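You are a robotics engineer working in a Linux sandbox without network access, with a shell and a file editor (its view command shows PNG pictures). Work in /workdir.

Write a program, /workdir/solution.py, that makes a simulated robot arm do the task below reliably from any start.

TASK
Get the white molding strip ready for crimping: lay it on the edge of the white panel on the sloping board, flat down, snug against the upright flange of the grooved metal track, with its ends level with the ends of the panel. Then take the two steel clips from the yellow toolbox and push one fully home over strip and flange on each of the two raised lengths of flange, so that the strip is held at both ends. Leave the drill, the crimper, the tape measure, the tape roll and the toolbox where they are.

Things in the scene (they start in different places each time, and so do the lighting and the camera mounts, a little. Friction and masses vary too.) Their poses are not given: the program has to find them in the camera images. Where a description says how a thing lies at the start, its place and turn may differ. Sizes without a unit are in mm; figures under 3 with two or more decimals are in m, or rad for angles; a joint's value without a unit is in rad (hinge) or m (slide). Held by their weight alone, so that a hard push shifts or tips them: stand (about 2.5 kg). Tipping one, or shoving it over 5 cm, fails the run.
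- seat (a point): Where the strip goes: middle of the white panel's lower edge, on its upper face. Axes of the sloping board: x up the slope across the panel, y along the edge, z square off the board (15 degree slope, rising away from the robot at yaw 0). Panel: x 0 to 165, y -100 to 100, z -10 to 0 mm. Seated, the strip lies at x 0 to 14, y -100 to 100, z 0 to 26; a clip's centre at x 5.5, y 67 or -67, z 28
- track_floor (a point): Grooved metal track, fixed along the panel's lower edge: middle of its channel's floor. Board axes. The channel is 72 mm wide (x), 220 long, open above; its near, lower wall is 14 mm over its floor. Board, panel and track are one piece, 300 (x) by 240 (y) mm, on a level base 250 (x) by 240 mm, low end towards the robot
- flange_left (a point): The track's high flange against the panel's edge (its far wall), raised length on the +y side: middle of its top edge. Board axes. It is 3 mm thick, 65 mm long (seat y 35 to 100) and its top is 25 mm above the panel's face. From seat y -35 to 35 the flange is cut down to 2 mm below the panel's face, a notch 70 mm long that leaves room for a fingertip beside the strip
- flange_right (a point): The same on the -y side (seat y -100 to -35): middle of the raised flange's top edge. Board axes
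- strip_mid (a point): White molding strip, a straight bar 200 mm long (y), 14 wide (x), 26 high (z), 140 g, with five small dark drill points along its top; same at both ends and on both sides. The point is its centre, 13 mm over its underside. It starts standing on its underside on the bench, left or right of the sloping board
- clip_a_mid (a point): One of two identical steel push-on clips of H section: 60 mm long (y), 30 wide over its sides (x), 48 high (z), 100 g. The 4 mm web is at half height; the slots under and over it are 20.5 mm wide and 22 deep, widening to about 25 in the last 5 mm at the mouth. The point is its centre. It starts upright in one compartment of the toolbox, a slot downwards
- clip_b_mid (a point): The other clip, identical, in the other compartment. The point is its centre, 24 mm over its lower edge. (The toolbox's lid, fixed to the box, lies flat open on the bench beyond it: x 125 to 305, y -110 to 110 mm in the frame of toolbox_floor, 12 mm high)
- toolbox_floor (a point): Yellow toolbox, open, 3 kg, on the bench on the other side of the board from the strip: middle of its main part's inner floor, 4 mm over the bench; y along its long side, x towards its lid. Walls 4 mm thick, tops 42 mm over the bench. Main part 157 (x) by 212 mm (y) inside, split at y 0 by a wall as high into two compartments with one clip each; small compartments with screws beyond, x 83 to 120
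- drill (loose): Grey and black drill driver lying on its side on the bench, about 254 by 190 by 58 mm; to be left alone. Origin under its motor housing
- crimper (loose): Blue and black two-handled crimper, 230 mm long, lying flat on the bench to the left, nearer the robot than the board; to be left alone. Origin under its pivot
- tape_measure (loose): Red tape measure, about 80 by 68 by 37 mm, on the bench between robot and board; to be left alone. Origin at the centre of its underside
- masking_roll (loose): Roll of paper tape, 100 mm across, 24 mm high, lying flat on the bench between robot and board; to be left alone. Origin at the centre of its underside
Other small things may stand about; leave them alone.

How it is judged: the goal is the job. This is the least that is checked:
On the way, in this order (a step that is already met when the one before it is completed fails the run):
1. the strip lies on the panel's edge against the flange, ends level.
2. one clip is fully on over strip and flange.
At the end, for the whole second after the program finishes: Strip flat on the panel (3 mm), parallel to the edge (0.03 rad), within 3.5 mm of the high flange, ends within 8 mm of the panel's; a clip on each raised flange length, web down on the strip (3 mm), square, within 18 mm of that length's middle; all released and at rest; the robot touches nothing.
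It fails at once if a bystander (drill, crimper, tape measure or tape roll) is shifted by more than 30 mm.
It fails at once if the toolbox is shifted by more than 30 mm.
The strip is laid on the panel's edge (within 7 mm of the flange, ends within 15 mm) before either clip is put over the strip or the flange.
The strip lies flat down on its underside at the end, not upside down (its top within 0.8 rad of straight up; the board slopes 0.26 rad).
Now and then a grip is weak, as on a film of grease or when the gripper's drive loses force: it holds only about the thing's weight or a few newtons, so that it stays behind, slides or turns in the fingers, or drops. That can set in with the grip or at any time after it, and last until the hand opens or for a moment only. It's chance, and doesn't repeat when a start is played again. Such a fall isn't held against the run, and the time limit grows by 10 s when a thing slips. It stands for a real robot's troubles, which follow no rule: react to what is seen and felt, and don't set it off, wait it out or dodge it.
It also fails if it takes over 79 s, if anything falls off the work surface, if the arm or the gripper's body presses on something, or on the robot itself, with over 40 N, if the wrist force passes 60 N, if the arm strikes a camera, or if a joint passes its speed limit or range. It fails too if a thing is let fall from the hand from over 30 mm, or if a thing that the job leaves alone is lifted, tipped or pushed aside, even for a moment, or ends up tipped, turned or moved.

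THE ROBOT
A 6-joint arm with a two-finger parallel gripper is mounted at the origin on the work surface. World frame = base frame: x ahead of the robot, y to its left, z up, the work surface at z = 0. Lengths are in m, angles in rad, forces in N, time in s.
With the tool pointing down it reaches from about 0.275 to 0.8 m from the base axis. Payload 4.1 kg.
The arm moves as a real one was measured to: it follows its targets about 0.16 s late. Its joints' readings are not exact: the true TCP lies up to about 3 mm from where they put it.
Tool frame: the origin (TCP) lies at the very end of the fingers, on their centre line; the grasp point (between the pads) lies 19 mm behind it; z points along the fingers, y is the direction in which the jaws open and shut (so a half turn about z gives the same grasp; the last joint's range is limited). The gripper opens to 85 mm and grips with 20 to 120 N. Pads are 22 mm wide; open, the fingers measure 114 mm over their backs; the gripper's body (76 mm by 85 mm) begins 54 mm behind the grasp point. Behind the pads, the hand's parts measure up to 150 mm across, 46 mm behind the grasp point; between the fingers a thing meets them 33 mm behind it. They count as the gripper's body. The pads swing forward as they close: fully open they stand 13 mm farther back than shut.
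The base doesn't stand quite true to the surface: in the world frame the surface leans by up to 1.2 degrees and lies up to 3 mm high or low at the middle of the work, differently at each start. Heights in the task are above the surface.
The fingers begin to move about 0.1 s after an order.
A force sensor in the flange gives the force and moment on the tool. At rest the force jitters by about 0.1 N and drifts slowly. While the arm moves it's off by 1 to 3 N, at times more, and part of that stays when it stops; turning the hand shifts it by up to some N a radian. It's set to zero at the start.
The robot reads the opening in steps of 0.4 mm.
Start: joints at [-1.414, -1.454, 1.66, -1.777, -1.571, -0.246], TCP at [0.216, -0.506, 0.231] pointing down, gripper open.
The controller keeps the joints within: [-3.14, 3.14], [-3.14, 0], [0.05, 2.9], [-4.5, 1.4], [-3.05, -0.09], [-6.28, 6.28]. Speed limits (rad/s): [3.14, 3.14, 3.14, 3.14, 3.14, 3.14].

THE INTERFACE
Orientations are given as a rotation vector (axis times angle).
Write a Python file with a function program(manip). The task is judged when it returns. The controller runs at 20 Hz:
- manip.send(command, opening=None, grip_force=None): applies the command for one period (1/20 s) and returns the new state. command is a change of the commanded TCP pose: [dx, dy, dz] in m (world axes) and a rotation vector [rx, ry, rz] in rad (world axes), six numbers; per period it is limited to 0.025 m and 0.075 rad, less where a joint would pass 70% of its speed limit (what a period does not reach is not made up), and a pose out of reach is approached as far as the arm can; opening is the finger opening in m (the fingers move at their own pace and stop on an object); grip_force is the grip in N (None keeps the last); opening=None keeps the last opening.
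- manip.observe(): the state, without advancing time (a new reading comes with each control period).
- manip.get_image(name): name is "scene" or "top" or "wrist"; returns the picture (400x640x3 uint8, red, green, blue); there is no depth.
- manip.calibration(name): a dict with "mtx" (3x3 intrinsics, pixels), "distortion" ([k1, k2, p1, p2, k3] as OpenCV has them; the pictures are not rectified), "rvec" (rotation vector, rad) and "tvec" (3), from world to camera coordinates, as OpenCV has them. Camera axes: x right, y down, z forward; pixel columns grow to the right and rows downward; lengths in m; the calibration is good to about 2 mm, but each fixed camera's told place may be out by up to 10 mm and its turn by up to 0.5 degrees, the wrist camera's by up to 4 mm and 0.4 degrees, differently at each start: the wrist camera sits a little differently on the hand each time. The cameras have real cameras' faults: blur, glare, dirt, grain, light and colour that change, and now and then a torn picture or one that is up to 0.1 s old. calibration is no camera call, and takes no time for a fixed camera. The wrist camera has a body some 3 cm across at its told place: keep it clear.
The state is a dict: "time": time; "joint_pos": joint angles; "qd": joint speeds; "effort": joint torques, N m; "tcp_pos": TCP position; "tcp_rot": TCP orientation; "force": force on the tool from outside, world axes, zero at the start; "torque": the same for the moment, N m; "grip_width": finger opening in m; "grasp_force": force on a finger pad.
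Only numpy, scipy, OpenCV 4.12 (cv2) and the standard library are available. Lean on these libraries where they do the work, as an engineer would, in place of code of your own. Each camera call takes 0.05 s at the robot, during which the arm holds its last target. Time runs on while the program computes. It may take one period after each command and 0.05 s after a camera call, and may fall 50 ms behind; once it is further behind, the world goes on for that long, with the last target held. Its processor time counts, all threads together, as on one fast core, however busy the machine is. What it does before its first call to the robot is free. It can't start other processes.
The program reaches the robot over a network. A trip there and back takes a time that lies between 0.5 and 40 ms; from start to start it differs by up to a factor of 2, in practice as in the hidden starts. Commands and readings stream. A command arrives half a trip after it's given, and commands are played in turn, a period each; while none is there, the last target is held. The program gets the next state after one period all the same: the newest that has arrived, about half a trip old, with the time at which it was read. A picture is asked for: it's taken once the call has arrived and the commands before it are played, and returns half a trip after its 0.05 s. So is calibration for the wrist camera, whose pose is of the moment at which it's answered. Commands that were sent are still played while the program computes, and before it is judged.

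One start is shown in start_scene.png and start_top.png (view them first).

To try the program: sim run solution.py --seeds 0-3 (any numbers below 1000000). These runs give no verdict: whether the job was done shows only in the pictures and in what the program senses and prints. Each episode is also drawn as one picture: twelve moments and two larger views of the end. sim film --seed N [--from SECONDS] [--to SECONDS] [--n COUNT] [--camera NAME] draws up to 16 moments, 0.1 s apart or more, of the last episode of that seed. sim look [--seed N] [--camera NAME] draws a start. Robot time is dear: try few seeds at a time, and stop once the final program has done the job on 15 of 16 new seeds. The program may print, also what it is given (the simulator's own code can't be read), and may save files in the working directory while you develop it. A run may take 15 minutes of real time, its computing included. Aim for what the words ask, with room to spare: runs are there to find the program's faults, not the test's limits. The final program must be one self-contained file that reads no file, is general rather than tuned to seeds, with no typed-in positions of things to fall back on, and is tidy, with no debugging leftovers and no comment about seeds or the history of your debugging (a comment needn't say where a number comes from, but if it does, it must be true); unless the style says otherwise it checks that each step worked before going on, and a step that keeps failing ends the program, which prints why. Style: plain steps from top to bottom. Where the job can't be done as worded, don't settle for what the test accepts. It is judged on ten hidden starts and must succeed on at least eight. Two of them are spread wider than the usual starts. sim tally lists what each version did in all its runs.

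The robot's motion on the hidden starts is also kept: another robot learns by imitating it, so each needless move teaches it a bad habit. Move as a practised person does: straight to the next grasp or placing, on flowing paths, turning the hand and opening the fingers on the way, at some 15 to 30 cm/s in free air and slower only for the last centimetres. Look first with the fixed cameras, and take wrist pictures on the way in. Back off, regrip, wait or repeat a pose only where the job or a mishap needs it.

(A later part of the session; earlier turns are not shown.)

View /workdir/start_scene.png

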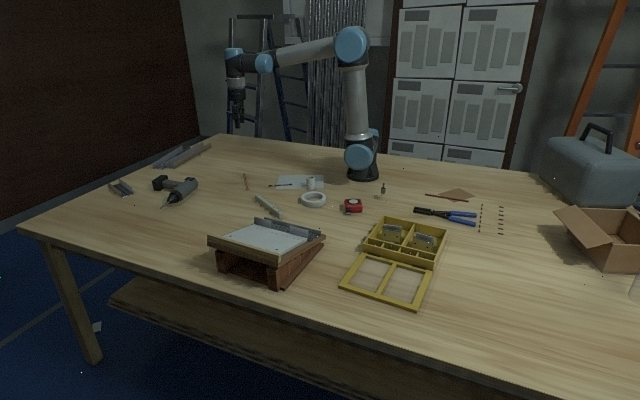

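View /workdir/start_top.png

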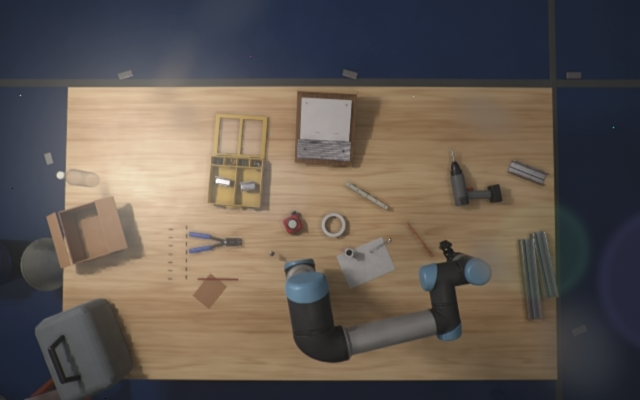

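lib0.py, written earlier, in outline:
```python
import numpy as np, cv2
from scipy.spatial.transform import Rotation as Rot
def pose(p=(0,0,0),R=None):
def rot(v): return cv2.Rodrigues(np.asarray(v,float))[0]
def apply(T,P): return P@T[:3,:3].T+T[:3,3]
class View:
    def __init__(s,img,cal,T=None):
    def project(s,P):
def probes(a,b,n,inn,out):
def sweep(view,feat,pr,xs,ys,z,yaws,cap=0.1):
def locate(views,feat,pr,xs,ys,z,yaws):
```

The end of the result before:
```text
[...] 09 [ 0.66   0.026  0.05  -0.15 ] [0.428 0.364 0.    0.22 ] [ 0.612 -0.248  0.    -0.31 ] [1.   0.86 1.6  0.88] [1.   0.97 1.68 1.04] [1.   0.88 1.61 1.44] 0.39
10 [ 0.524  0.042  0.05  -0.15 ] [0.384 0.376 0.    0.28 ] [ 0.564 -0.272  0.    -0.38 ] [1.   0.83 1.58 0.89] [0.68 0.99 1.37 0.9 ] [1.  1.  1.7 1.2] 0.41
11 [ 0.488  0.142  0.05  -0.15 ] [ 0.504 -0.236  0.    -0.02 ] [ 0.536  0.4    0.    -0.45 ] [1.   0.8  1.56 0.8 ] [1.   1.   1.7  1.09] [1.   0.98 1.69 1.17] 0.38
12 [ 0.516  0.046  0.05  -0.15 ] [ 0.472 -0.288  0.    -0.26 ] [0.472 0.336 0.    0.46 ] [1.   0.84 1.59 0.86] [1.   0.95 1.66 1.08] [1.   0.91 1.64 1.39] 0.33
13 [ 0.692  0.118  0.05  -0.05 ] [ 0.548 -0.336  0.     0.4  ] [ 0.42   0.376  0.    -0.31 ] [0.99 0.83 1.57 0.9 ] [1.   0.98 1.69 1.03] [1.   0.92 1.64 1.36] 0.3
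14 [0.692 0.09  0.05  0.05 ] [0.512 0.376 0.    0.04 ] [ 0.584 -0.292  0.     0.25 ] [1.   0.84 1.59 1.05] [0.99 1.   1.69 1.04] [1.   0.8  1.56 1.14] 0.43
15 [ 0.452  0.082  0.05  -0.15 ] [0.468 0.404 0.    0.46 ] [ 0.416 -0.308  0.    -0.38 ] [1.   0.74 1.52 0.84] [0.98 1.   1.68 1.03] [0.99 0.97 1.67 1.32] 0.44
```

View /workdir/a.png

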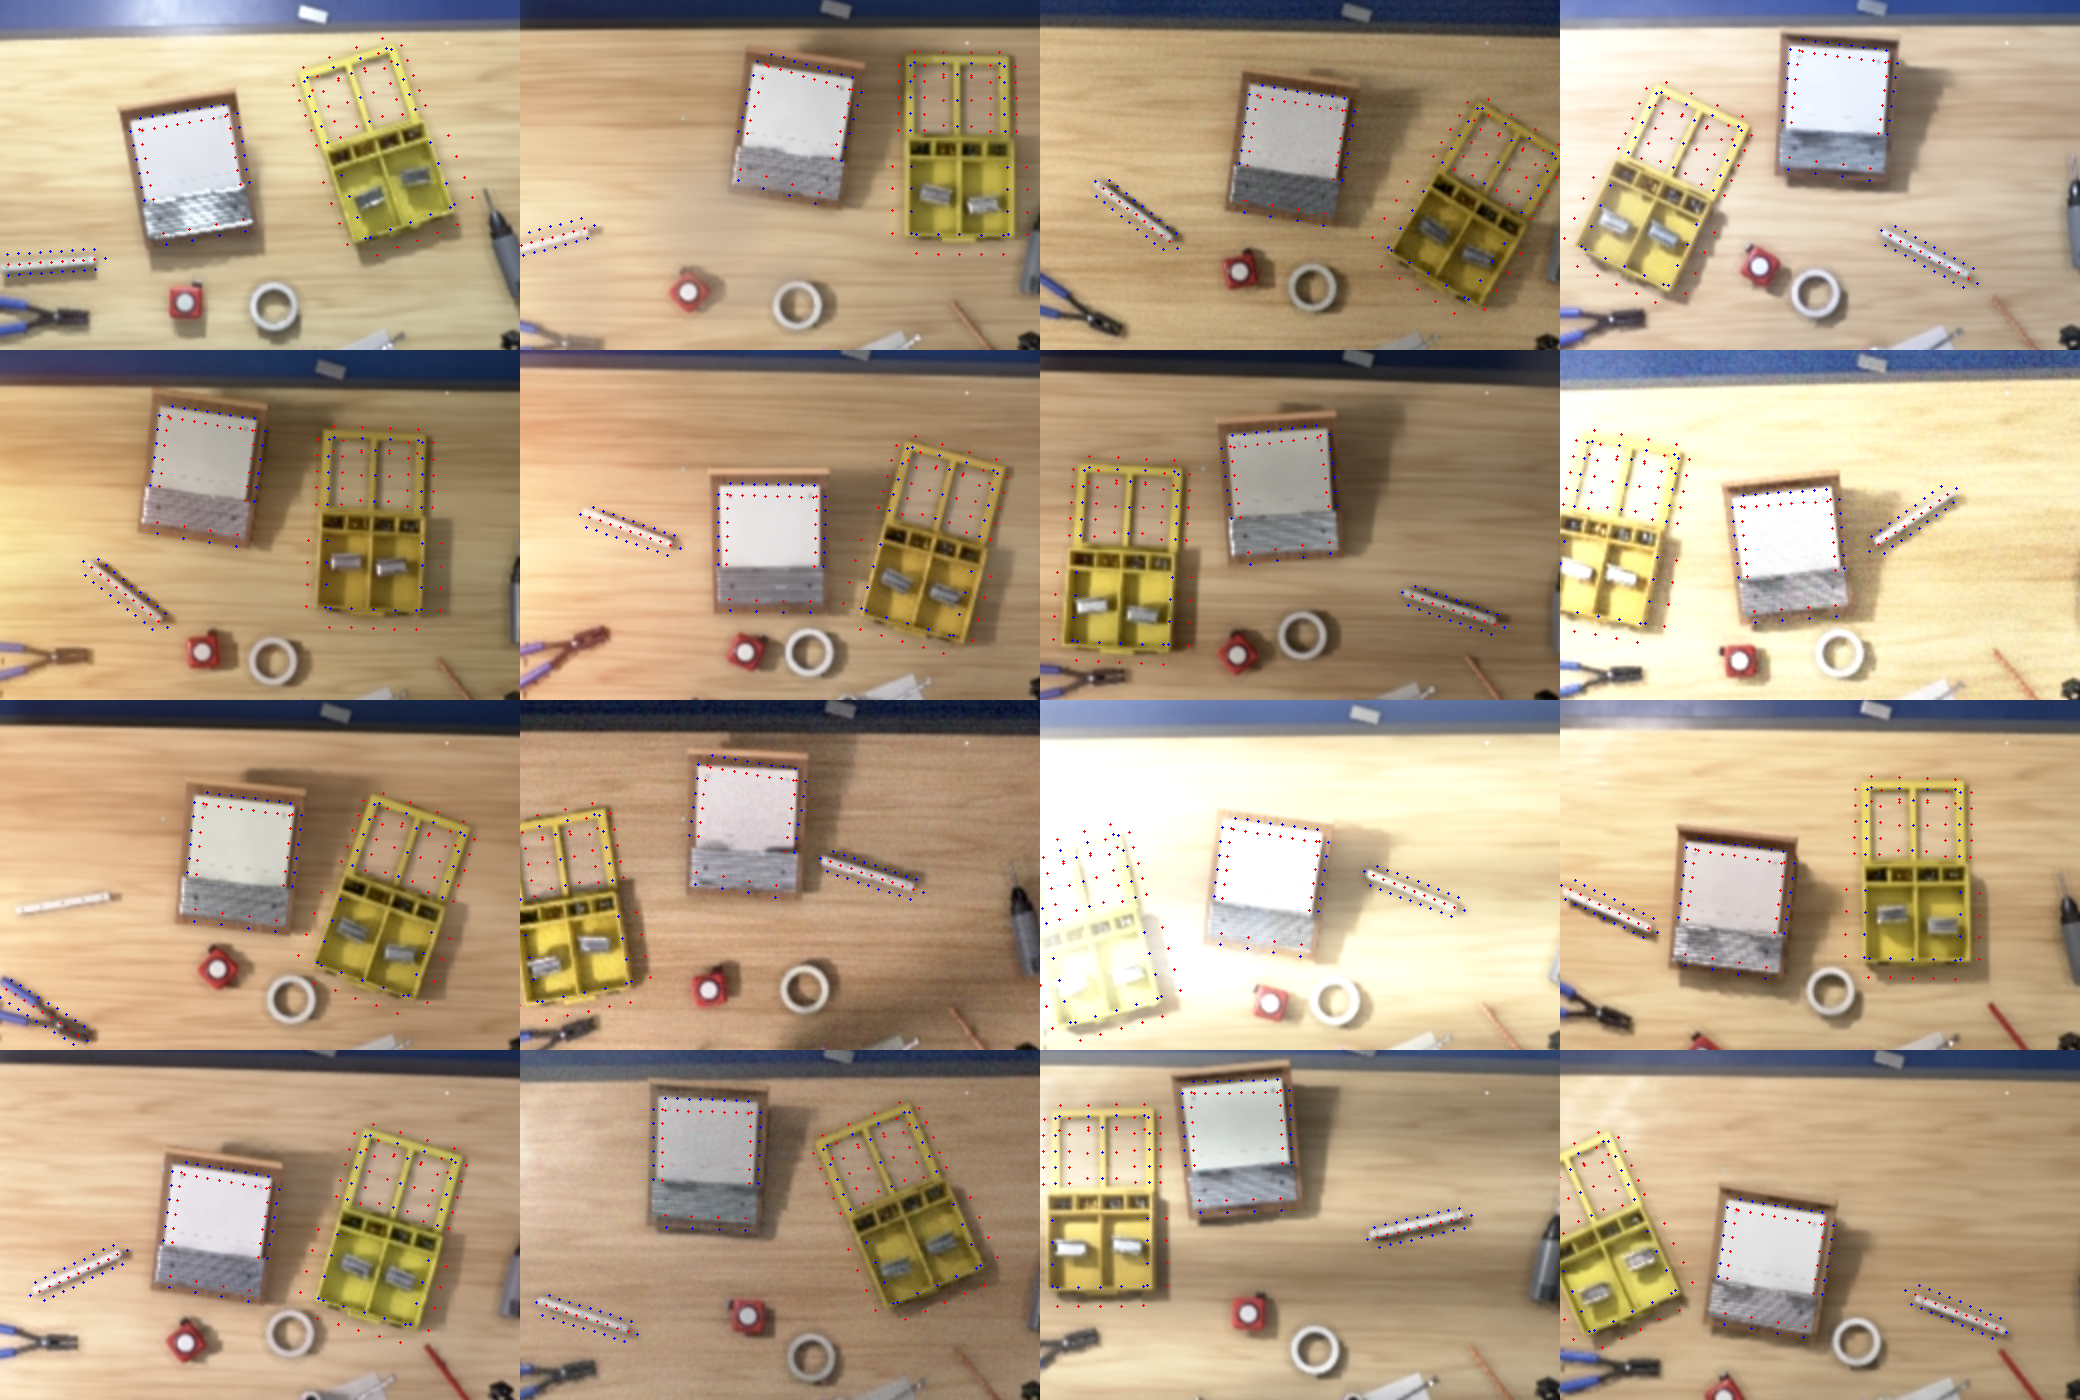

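```bash
cd /workdir; cat lib0.py > probe1.py; cat >> probe1.py <<'E'
import pickle,os
DOWN=np.array([[0,-1,0],[-1,0,0],[0,0,-1.]])
def program(m):
    s=m.observe();d={'s':s,'w':[],'log':[]}
    for n in ['top','scene','wrist']:
        d[n]=m.get_image(n); d[n+'_c']=m.calibration(n)
    (b,t,st),_=survey([View(d[n],d[n+'_c']) for n in['top','scene']]);d['r']=(b,t,st)
    cur=[pose(s['tcp_pos'],rot(s['tcp_rot']))]
    def go(T,op=None,name=''):
        A=cur[0];dp=T[:3,3]-A[:3,3];dr=Rot.from_matrix(T[:3,:3]@A[:3,:3].T).as_rotvec()
        n=int(max(np.linalg.norm(dp)/.014,np.linalg.norm(dr)/.04,8));u=np.linspace(0,1,n+1);u=np.diff(u*u*(3-2*u))
        for k in u: d['log'].append((m.send(np.r_[dp*k,dr*k],opening=op),np.r_[dp*k,dr*k]))
        cur[0]=T
        for k in range(9): d['log'].append((m.send(np.zeros(6)),np.zeros(6)))
        d['w'].append((name,m.get_image('wrist'),m.calibration('wrist'),m.observe(),T))
    F=lambda q:pose(q[:3],rot([0,0,q[3]]))
    S,B,T=F(st),F(b)@pose(R=TILT),F(t)
    go(S@pose([0,0,.16],DOWN),.05,'strip');go(S@pose([0,0,.085],DOWN),.05,'strip');go(S@pose([0,0,.16],DOWN),.014,'strip')
    go(B@pose([.007,0,.12],DOWN),.014,'board');go(B@pose([.007,0,.06],DOWN),.014,'board');go(B@pose([.007,.067,.09],DOWN),.03,'board');go(B@pose([.007,-.067,.12],DOWN),.03,'board')
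    go(T@pose([0,.054,.16],DOWN),.055,'box');go(T@pose([0,.054,.10],DOWN),.055,'box');go(T@pose([0,-.054,.10],DOWN),.055,'box')
    k=len([f for f in os.listdir('data') if f.startswith('t')])
    pickle.dump(d,open('data/t%02d.pkl'%k,'wb'))
E
sim run probe1.py --seeds 2-3; cat > v3.py <<'E'
import pickle,cv2,numpy as np,sys
np.set_printoptions(precision=4,suppress=True,linewidth=200)
for k,n in [(0,'a'),(1,'b')]:
    d=pickle.load(open('data/t%02d.pkl'%k,'rb'))
    o=[w[1] for w in d['w']];o=o[:2]+o[3:]
    cv2.imwrite(n+'.png',np.vstack([np.hstack(o[i*3:i*3+3]) for i in range(3)])[...,::-1])
    for w in d['w']: print(w[3]['time'],w[3]['tcp_pos']-w[4][:3,3],w[3]['force'],w[3]['grip_width'],w[3]['joint_pos'])
E
python3 v3.py
```

View /workdir/a.png

View /workdir/b.png

```text
seed 2: ran (14.84 s, 0.23 s of it while the program computed)
  peaks (forces smoothed over 0.04 s; joint_speed as a share of its limit): {'wrist_N': 2.32, 'joint_speed': 0.52}
seed 3: ran (14.67 s, 0.23 s of it while the program computed)
  peaks (forces smoothed over 0.04 s; joint_speed as a share of its limit): {'wrist_N': 2.28, 'joint_speed': 0.45}
seed 2 drawn, picture: /workdir/pics/film_18_2.png
seed 3 drawn, picture: /workdir/pics/film_18_3.png
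2 run
4.0417 [-0. -0. -0.] [-0.0451 -1.1444 -0.3318] 0.05016 [ 0.2634 -1.2019  1.5292 -1.8981 -1.5708  2.1442]
4.9667 [-0.  0.  0.] [-0.1056 -0.4397  0.1152] 0.05016 [ 0.2635 -1.1307  1.634  -2.074  -1.5708  2.1443]
5.8917 [ 0.  0. -0.] [ 0.6013 -0.6198 -0.9537] 0.014060000000000001 [ 0.2635 -1.2019  1.5292 -1.8982 -1.5708  2.1443]
7.5167 [ 0.  0. -0.] [ 0.1739 -0.2076 -0.535 ] 0.014060000000000001 [-0.3732 -1.7584  2.2153 -2.2722 -1.4763  1.2093]
8.4417 [-0.  0.  0.] [ 0.1279 -0.535   0.0418] 0.014060000000000001 [-0.3586 -1.624   2.276  -2.4686 -1.4798  1.2234]
9.3667 [ 0. -0. -0.] [-0.3377 -0.9008 -0.3204] 0.03002 [-0.1962 -1.6818  2.2411 -2.3871 -1.5203  1.381 ]
10.3417 [ 0.      0.0001 -0.    ] [ 0.0032 -0.4374 -0.5843] 0.03002 [-0.5346 -1.7413  2.197  -2.2531 -1.4386  1.0513]
11.5167 [ 0.      0.0001 -0.    ] [ 0.157  -0.185  -1.0496] 0.0551 [-0.7628 -1.4294  1.8231 -1.9646 -1.5707  1.0679]
12.4417 [-0.  0.  0.] [ 0.3261 -0.917   0.0581] 0.0551 [-0.7629 -1.3621  1.9135 -2.1221 -1.5708  1.0679]
13.3667 [ 0.      0.0001 -0.    ] [ 0.221  -0.2456 -0.6643] 0.0551 [-0.9294 -1.2829  1.8098 -2.0977 -1.5708  0.9015]
4.0 [-0. -0. -0.] [-1.2582 -1.2027  0.4794] 0.05016 [ 0.2942 -1.2732  1.6273 -1.9249 -1.5708  2.525 ]
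4.925 [-0. -0.  0.] [-0.7045 -1.0507  0.5095] 0.05016 [ 0.2942 -1.1968  1.7327 -2.1067 -1.5708  2.525 ]
5.85 [ 0. -0. -0.] [-1.0761 -1.2142 -0.1978] 0.014060000000000001 [ 0.2942 -1.2732  1.6274 -1.9251 -1.5708  2.525 ]
7.525 [-0.  0. -0.] [-0.712   0.1052  0.3354] 0.014060000000000001 [-0.2865 -1.4508  1.9244 -2.3038 -1.5356  1.4389]
8.4583 [-0.  0.  0.] [-0.6683 -0.5605  0.3635] 0.014060000000000001 [-0.2825 -1.3401  1.9625 -2.4528 -1.5366  1.4428]
9.3833 [-0. -0. -0.] [-0.8933 -1.5319 -0.0077] 0.03002 [-0.1537 -1.3694  1.9122 -2.3754 -1.5698  1.5672]
10.3583 [ 0.      0.0001 -0.    ] [-0.1562 -0.559  -0.1916] 0.03002 [-0.4194 -1.4615  1.9348 -2.2969 -1.5019  1.3103]
11.6833 [ 0.  0. -0.] [-0.854  -0.777  -0.3892] 0.0551 [-0.7842 -1.3146  1.6819 -1.9381 -1.5708  1.3465]
12.6083 [-0. -0.  0.] [-0.8674 -1.2406  0.2248] 0.0551 [-0.7843 -1.2536  1.7694 -2.0866 -1.5708  1.3465]
13.5417 [ 0.  0. -0.] [-1.0516 -0.6181  0.0986] 0.0551 [-0.9621 -1.2337  1.7417 -2.0788 -1.5708  1.1688]
```

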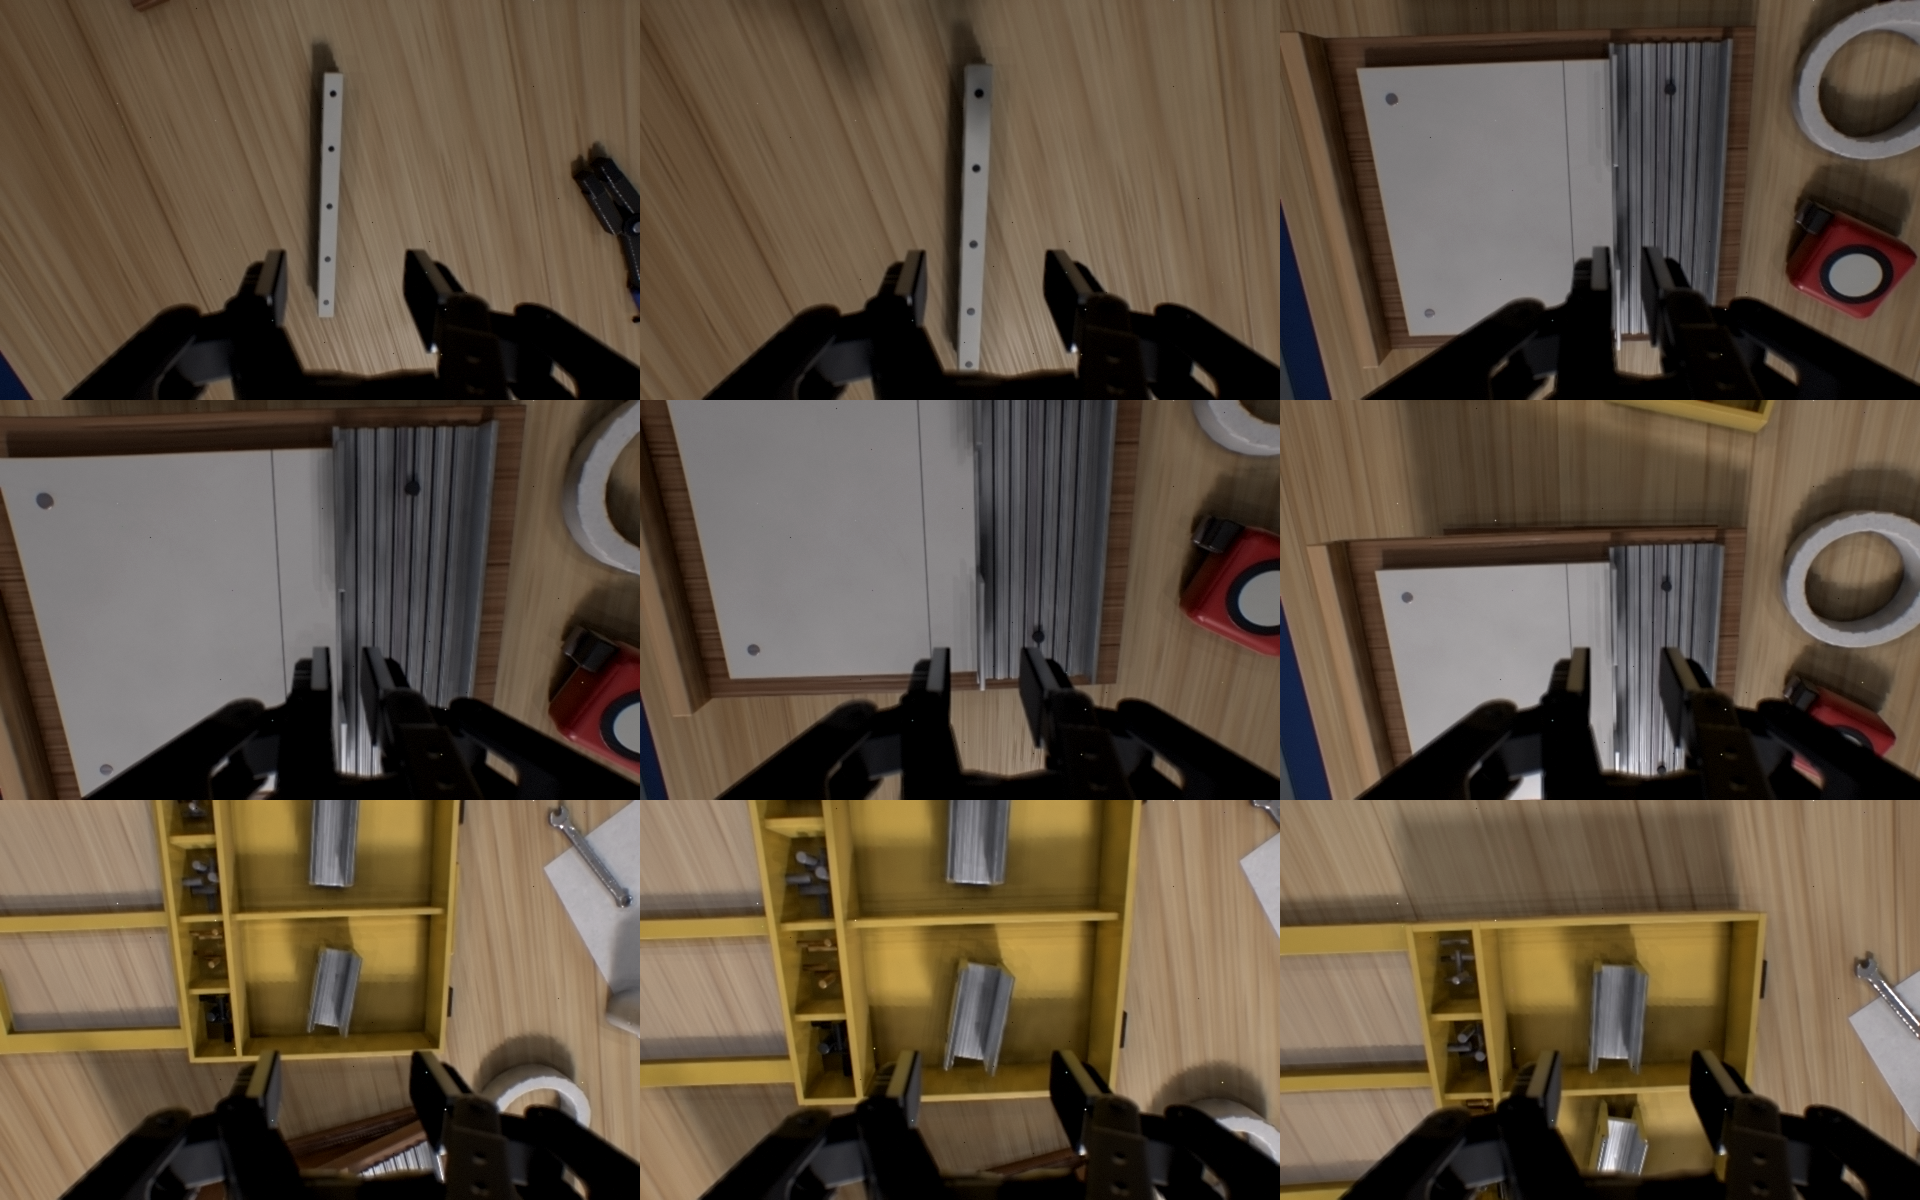

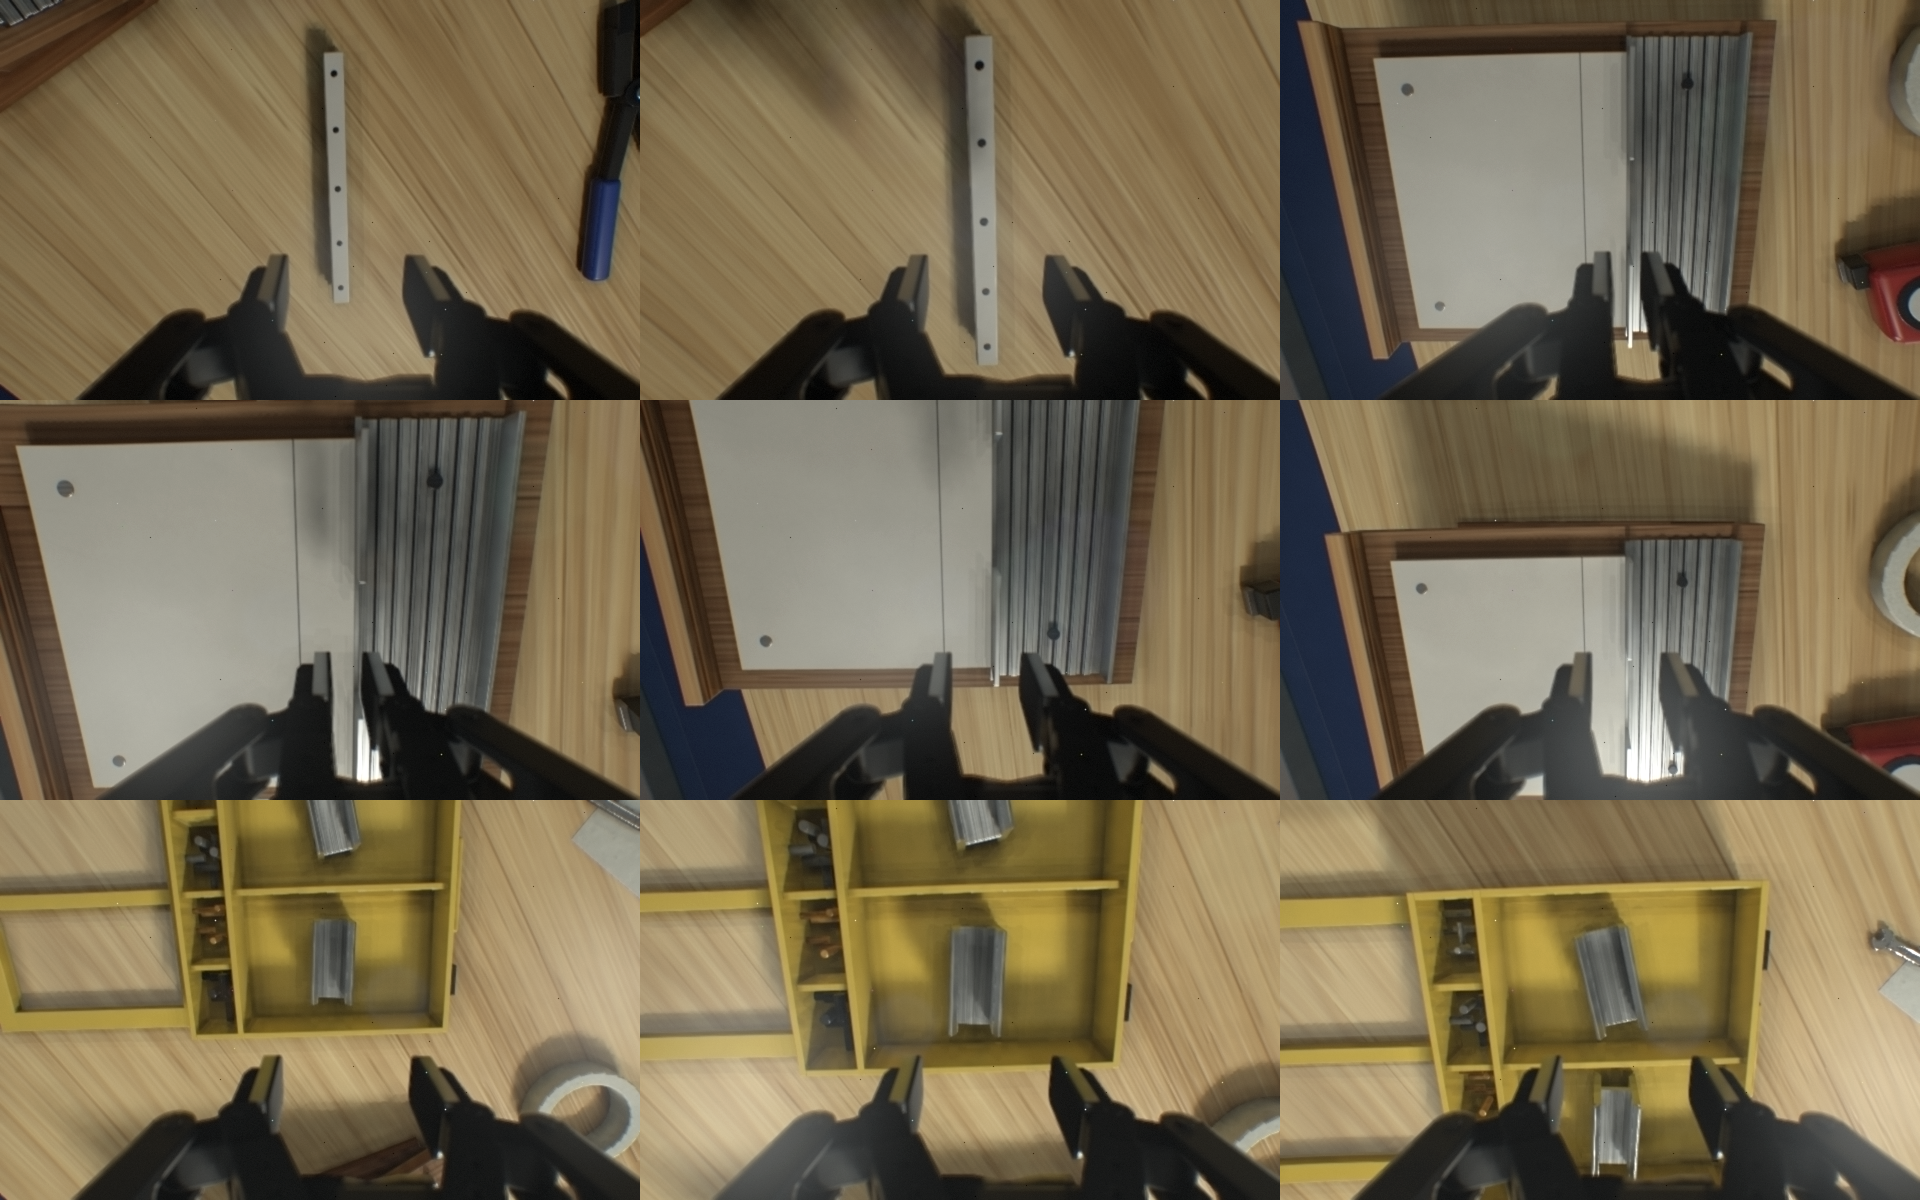

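```bash
cd /workdir; cat > lib1.py <<'E'
from lib0 import *
def line(a,b,n):
    a,b=np.array(a,float),np.array(b,float);u=(np.arange(n)[:,None]+.5)/n
    return np.hstack([(a+u*(b-a))*MM,np.tile((b-a)/np.linalg.norm(b-a),(n,1))])
def dot(c,r,n=6):
    a=np.arange(n)*2*np.pi/n;z=0*a
    return np.c_[(np.array(c)+r*np.c_[np.cos(a),np.sin(a),z])*MM,np.sin(a),-np.cos(a),z]
def step(d): return pose(d[:3],rot(d[3:]))
def fit(v,F,E,T0,sig,reach=(12,8,5,3,3),floor=1.5):
    d=np.zeros(6);sig=np.array(sig,float)
    for r in reach:
        T=T0@step(d);P=E[:,:3];uv=v.project(apply(T,P));t=v.project(apply(T,P+E[:,3:]*1e-4))-uv
        n=np.c_[t[:,1],-t[:,0]]/np.linalg.norm(t,axis=1,keepdims=True)
        o=np.arange(-r-2,r+3);pr=cv2.remap(F,(uv[:,None]+o[:,None]*n[:,None]).astype('f4'),None,cv2.INTER_LINEAR,borderMode=cv2.BORDER_REPLICATE)
        g=(pr[:,2:]-pr[:,:-2])/2;o=o[1:-1]
        pk=(g[:,1:-1]>=g[:,:-2])&(g[:,1:-1]>g[:,2:])
        k=(g[:,1:-1]*pk*np.exp(-.5*(o[1:-1]/r)**2)).argmax(1)+1;i=np.arange(len(k))
        a,b,c=g[i,k-1],g[i,k],g[i,k+1];e=o[k]+.5*(a-c)/np.minimum(a-2*b+c,-1e-6)
        ins=(uv>3).all(1)&(uv<[636,396]).all(1)
        ok=pk[i,k-1]&(b>floor)&ins
        e=np.where(ok,e,0)
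        J=np.stack([((v.project(apply(T0@step(d+h*1e-5),P))-uv)*n).sum(1)/1e-5 for h in np.eye(6)],1)
        dd=np.zeros(6)
        for s in (r/2,r/3,r/4,r/4):
            w=ok/(1+((e-J@dd)/s)**2)**2
            dd=np.linalg.solve((J.T*w)@J+np.diag(sig**-2),(J.T*w)@e-d/sig**2)
        d=d+dd
    res=e-J@dd
    return T0@step(d),(ok&(abs(res)<1.2)).sum()/ins.sum(),res,ok
def draw(v,E,T,s=2):
    im=cv2.resize(v.img,None,fx=s,fy=s,interpolation=cv2.INTER_CUBIC)
    for u in v.project(apply(T,E[:,:3])): cv2.circle(im,tuple(((u+.5)*s-.5).round().astype(int)),1,(255,0,0),-1)
    return im
E
cat > t1.py <<'E'
from lib1 import *
import pickle,glob
np.set_printoptions(precision=4,suppress=True,linewidth=200)
PE=np.vstack([line([5,-100,0],[165,-100,0],25),line([165,-100,0],[165,100,0],25),line([165,100,0],[40,100,0],15)])
SE=np.vstack([line([7,-100,26],[7,100,26],25),line([7,100,26],[-7,100,26],4),line([-7,100,26],[-7,-100,26],25),line([-7,-100,26],[7,-100,26],4)])
o=[];o2=[]
def ortho(v,T,xs,ys,z):
    X,Y=np.meshgrid(xs*MM,ys*MM,indexing='ij');return cv2.remap(v.img,v.project(apply(T,np.stack([X,Y,0*X+z*MM],-1))).astype('f4'),None,cv2.INTER_CUBIC)
for k in range(2):
    d=pickle.load(open('data/t%02d.pkl'%k,'rb'));b,t,s=d['r'];F=lambda q:pose(q[:3],rot([0,0,q[3]]))
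    for j,(name,im,c,st,_) in enumerate(d['w']):
        v=View(im,c);B=cv2.GaussianBlur(im[...,2].astype('f4'),(0,0),.8)
        if name=='box':continue
        E,T0=(PE,F(b)@pose(R=TILT)) if name=='board' else (SE,F(s))
        T,q,res,ok=fit(v,B,E,T0,[.02,.02,.01,.015,.015,.1],(30,20,12,8,5,3,3))
        print(name,T[:3,3],Rot.from_matrix(T[:3,:3]).as_euler('ZYX'),round(q,2),res[ok].std().round(2))
        if j==3:
            O=ortho(v,T,np.arange(-110,210,.25),np.arange(-130,130,.25),0);o.append(O);G=cv2.GaussianBlur(O[...,2].astype('f4'),(0,0),2)
            print('line',G[500:650,200:500].mean(1).argmin()*.25+15)
            for sl,y0 in((slice(160,280),-90),(slice(760,900),60)):
                g=cv2.GaussianBlur(G,(0,0),5)[940:1070,sl];i,jj=np.unravel_index(g.argmin(),g.shape);print('screw',125+i*.25,y0+jj*.25)
        if j==0:
            O=ortho(v,T,np.arange(-20,20,.1),np.arange(-104,104,.1),26);o2.append(O);g=cv2.GaussianBlur(O[...,2].astype('f4'),(0,0),8)[200]
            from scipy.signal import find_peaks
            p=find_peaks(-g,prominence=15,width=1);print(p[0]*.1-104,p[1]['widths']*.1)
cv2.imwrite('a.png',np.hstack(o)[...,::-1])
o=[cv2.resize(np.clip((pickle.load(open(f,'rb'))['wrist'][240:340,160:530]/255)**.6*255,0,255).astype('u1'),None,fx=2.5,fy=2.5,interpolation=cv2.INTER_CUBIC) for f in sorted(glob.glob('data/s*.pkl'))[:12]]
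cv2.imwrite('b.png',np.vstack([np.hstack(o[i*2:i*2+2]) for i in range(6)])[...,::-1])
E
python3 t1.py
```

View /workdir/a.png

View /workdir/b.png

```text
strip [0.5761 0.3034 0.0045] [-0.3353 -0.0003  0.0024] 1.0 0.22
[-85.6 -45.6  -0.5  44.7  85.2] [4.2977 4.0235 4.3342 4.7652 4.7366]
strip [ 0.5749  0.3028 -0.0043] [-0.3319  0.0008 -0.0066] 0.88 0.61
strip [0.576  0.3034 0.0047] [-0.3342  0.      0.0023] 0.74 0.55
board [ 0.5224 -0.0059  0.0453] [ 0.0255 -0.2598 -0.0031] 0.77 0.48
line 51.75
screw 141.0 -77.25
screw 127.75 71.0
board [ 0.4898 -0.0058  0.0495] [ 0.0249 -0.2598 -0.0067] 0.45 0.1
board [0.4865 0.0046 0.0515] [ 0.0388 -0.262  -0.0096] 0.41 0.24
board [0.5192 0.0021 0.0468] [ 0.0302 -0.2652  0.0008] 0.74 0.32
strip [0.5256 0.3009 0.0043] [-0.6147 -0.0006  0.002 ] 1.0 0.21
[-85.7 -45.7  -0.5  44.9  85.5] [4.3126 4.1068 4.4145 4.3696 4.577 ]
strip [0.5257 0.301  0.0044] [-0.615  -0.0008  0.0053] 0.98 0.34
strip [0.5256 0.3009 0.0043] [-0.6144 -0.0005  0.0019] 1.0 0.22
board [ 0.6188 -0.0275  0.0531] [-0.1347 -0.2599  0.007 ] 0.78 0.36
line 19.5
screw 143.0 -78.5
screw 143.75 93.5
board [ 0.629  -0.0302  0.0494] [-0.1344 -0.2589  0.0084] 0.78 0.37
board [ 0.619  -0.0164  0.0559] [-0.1389 -0.2672  0.0036] 1.0 0.07
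board [ 0.6176 -0.0224  0.0538] [-0.1361 -0.2647  0.0046] 0.75 0.46
```

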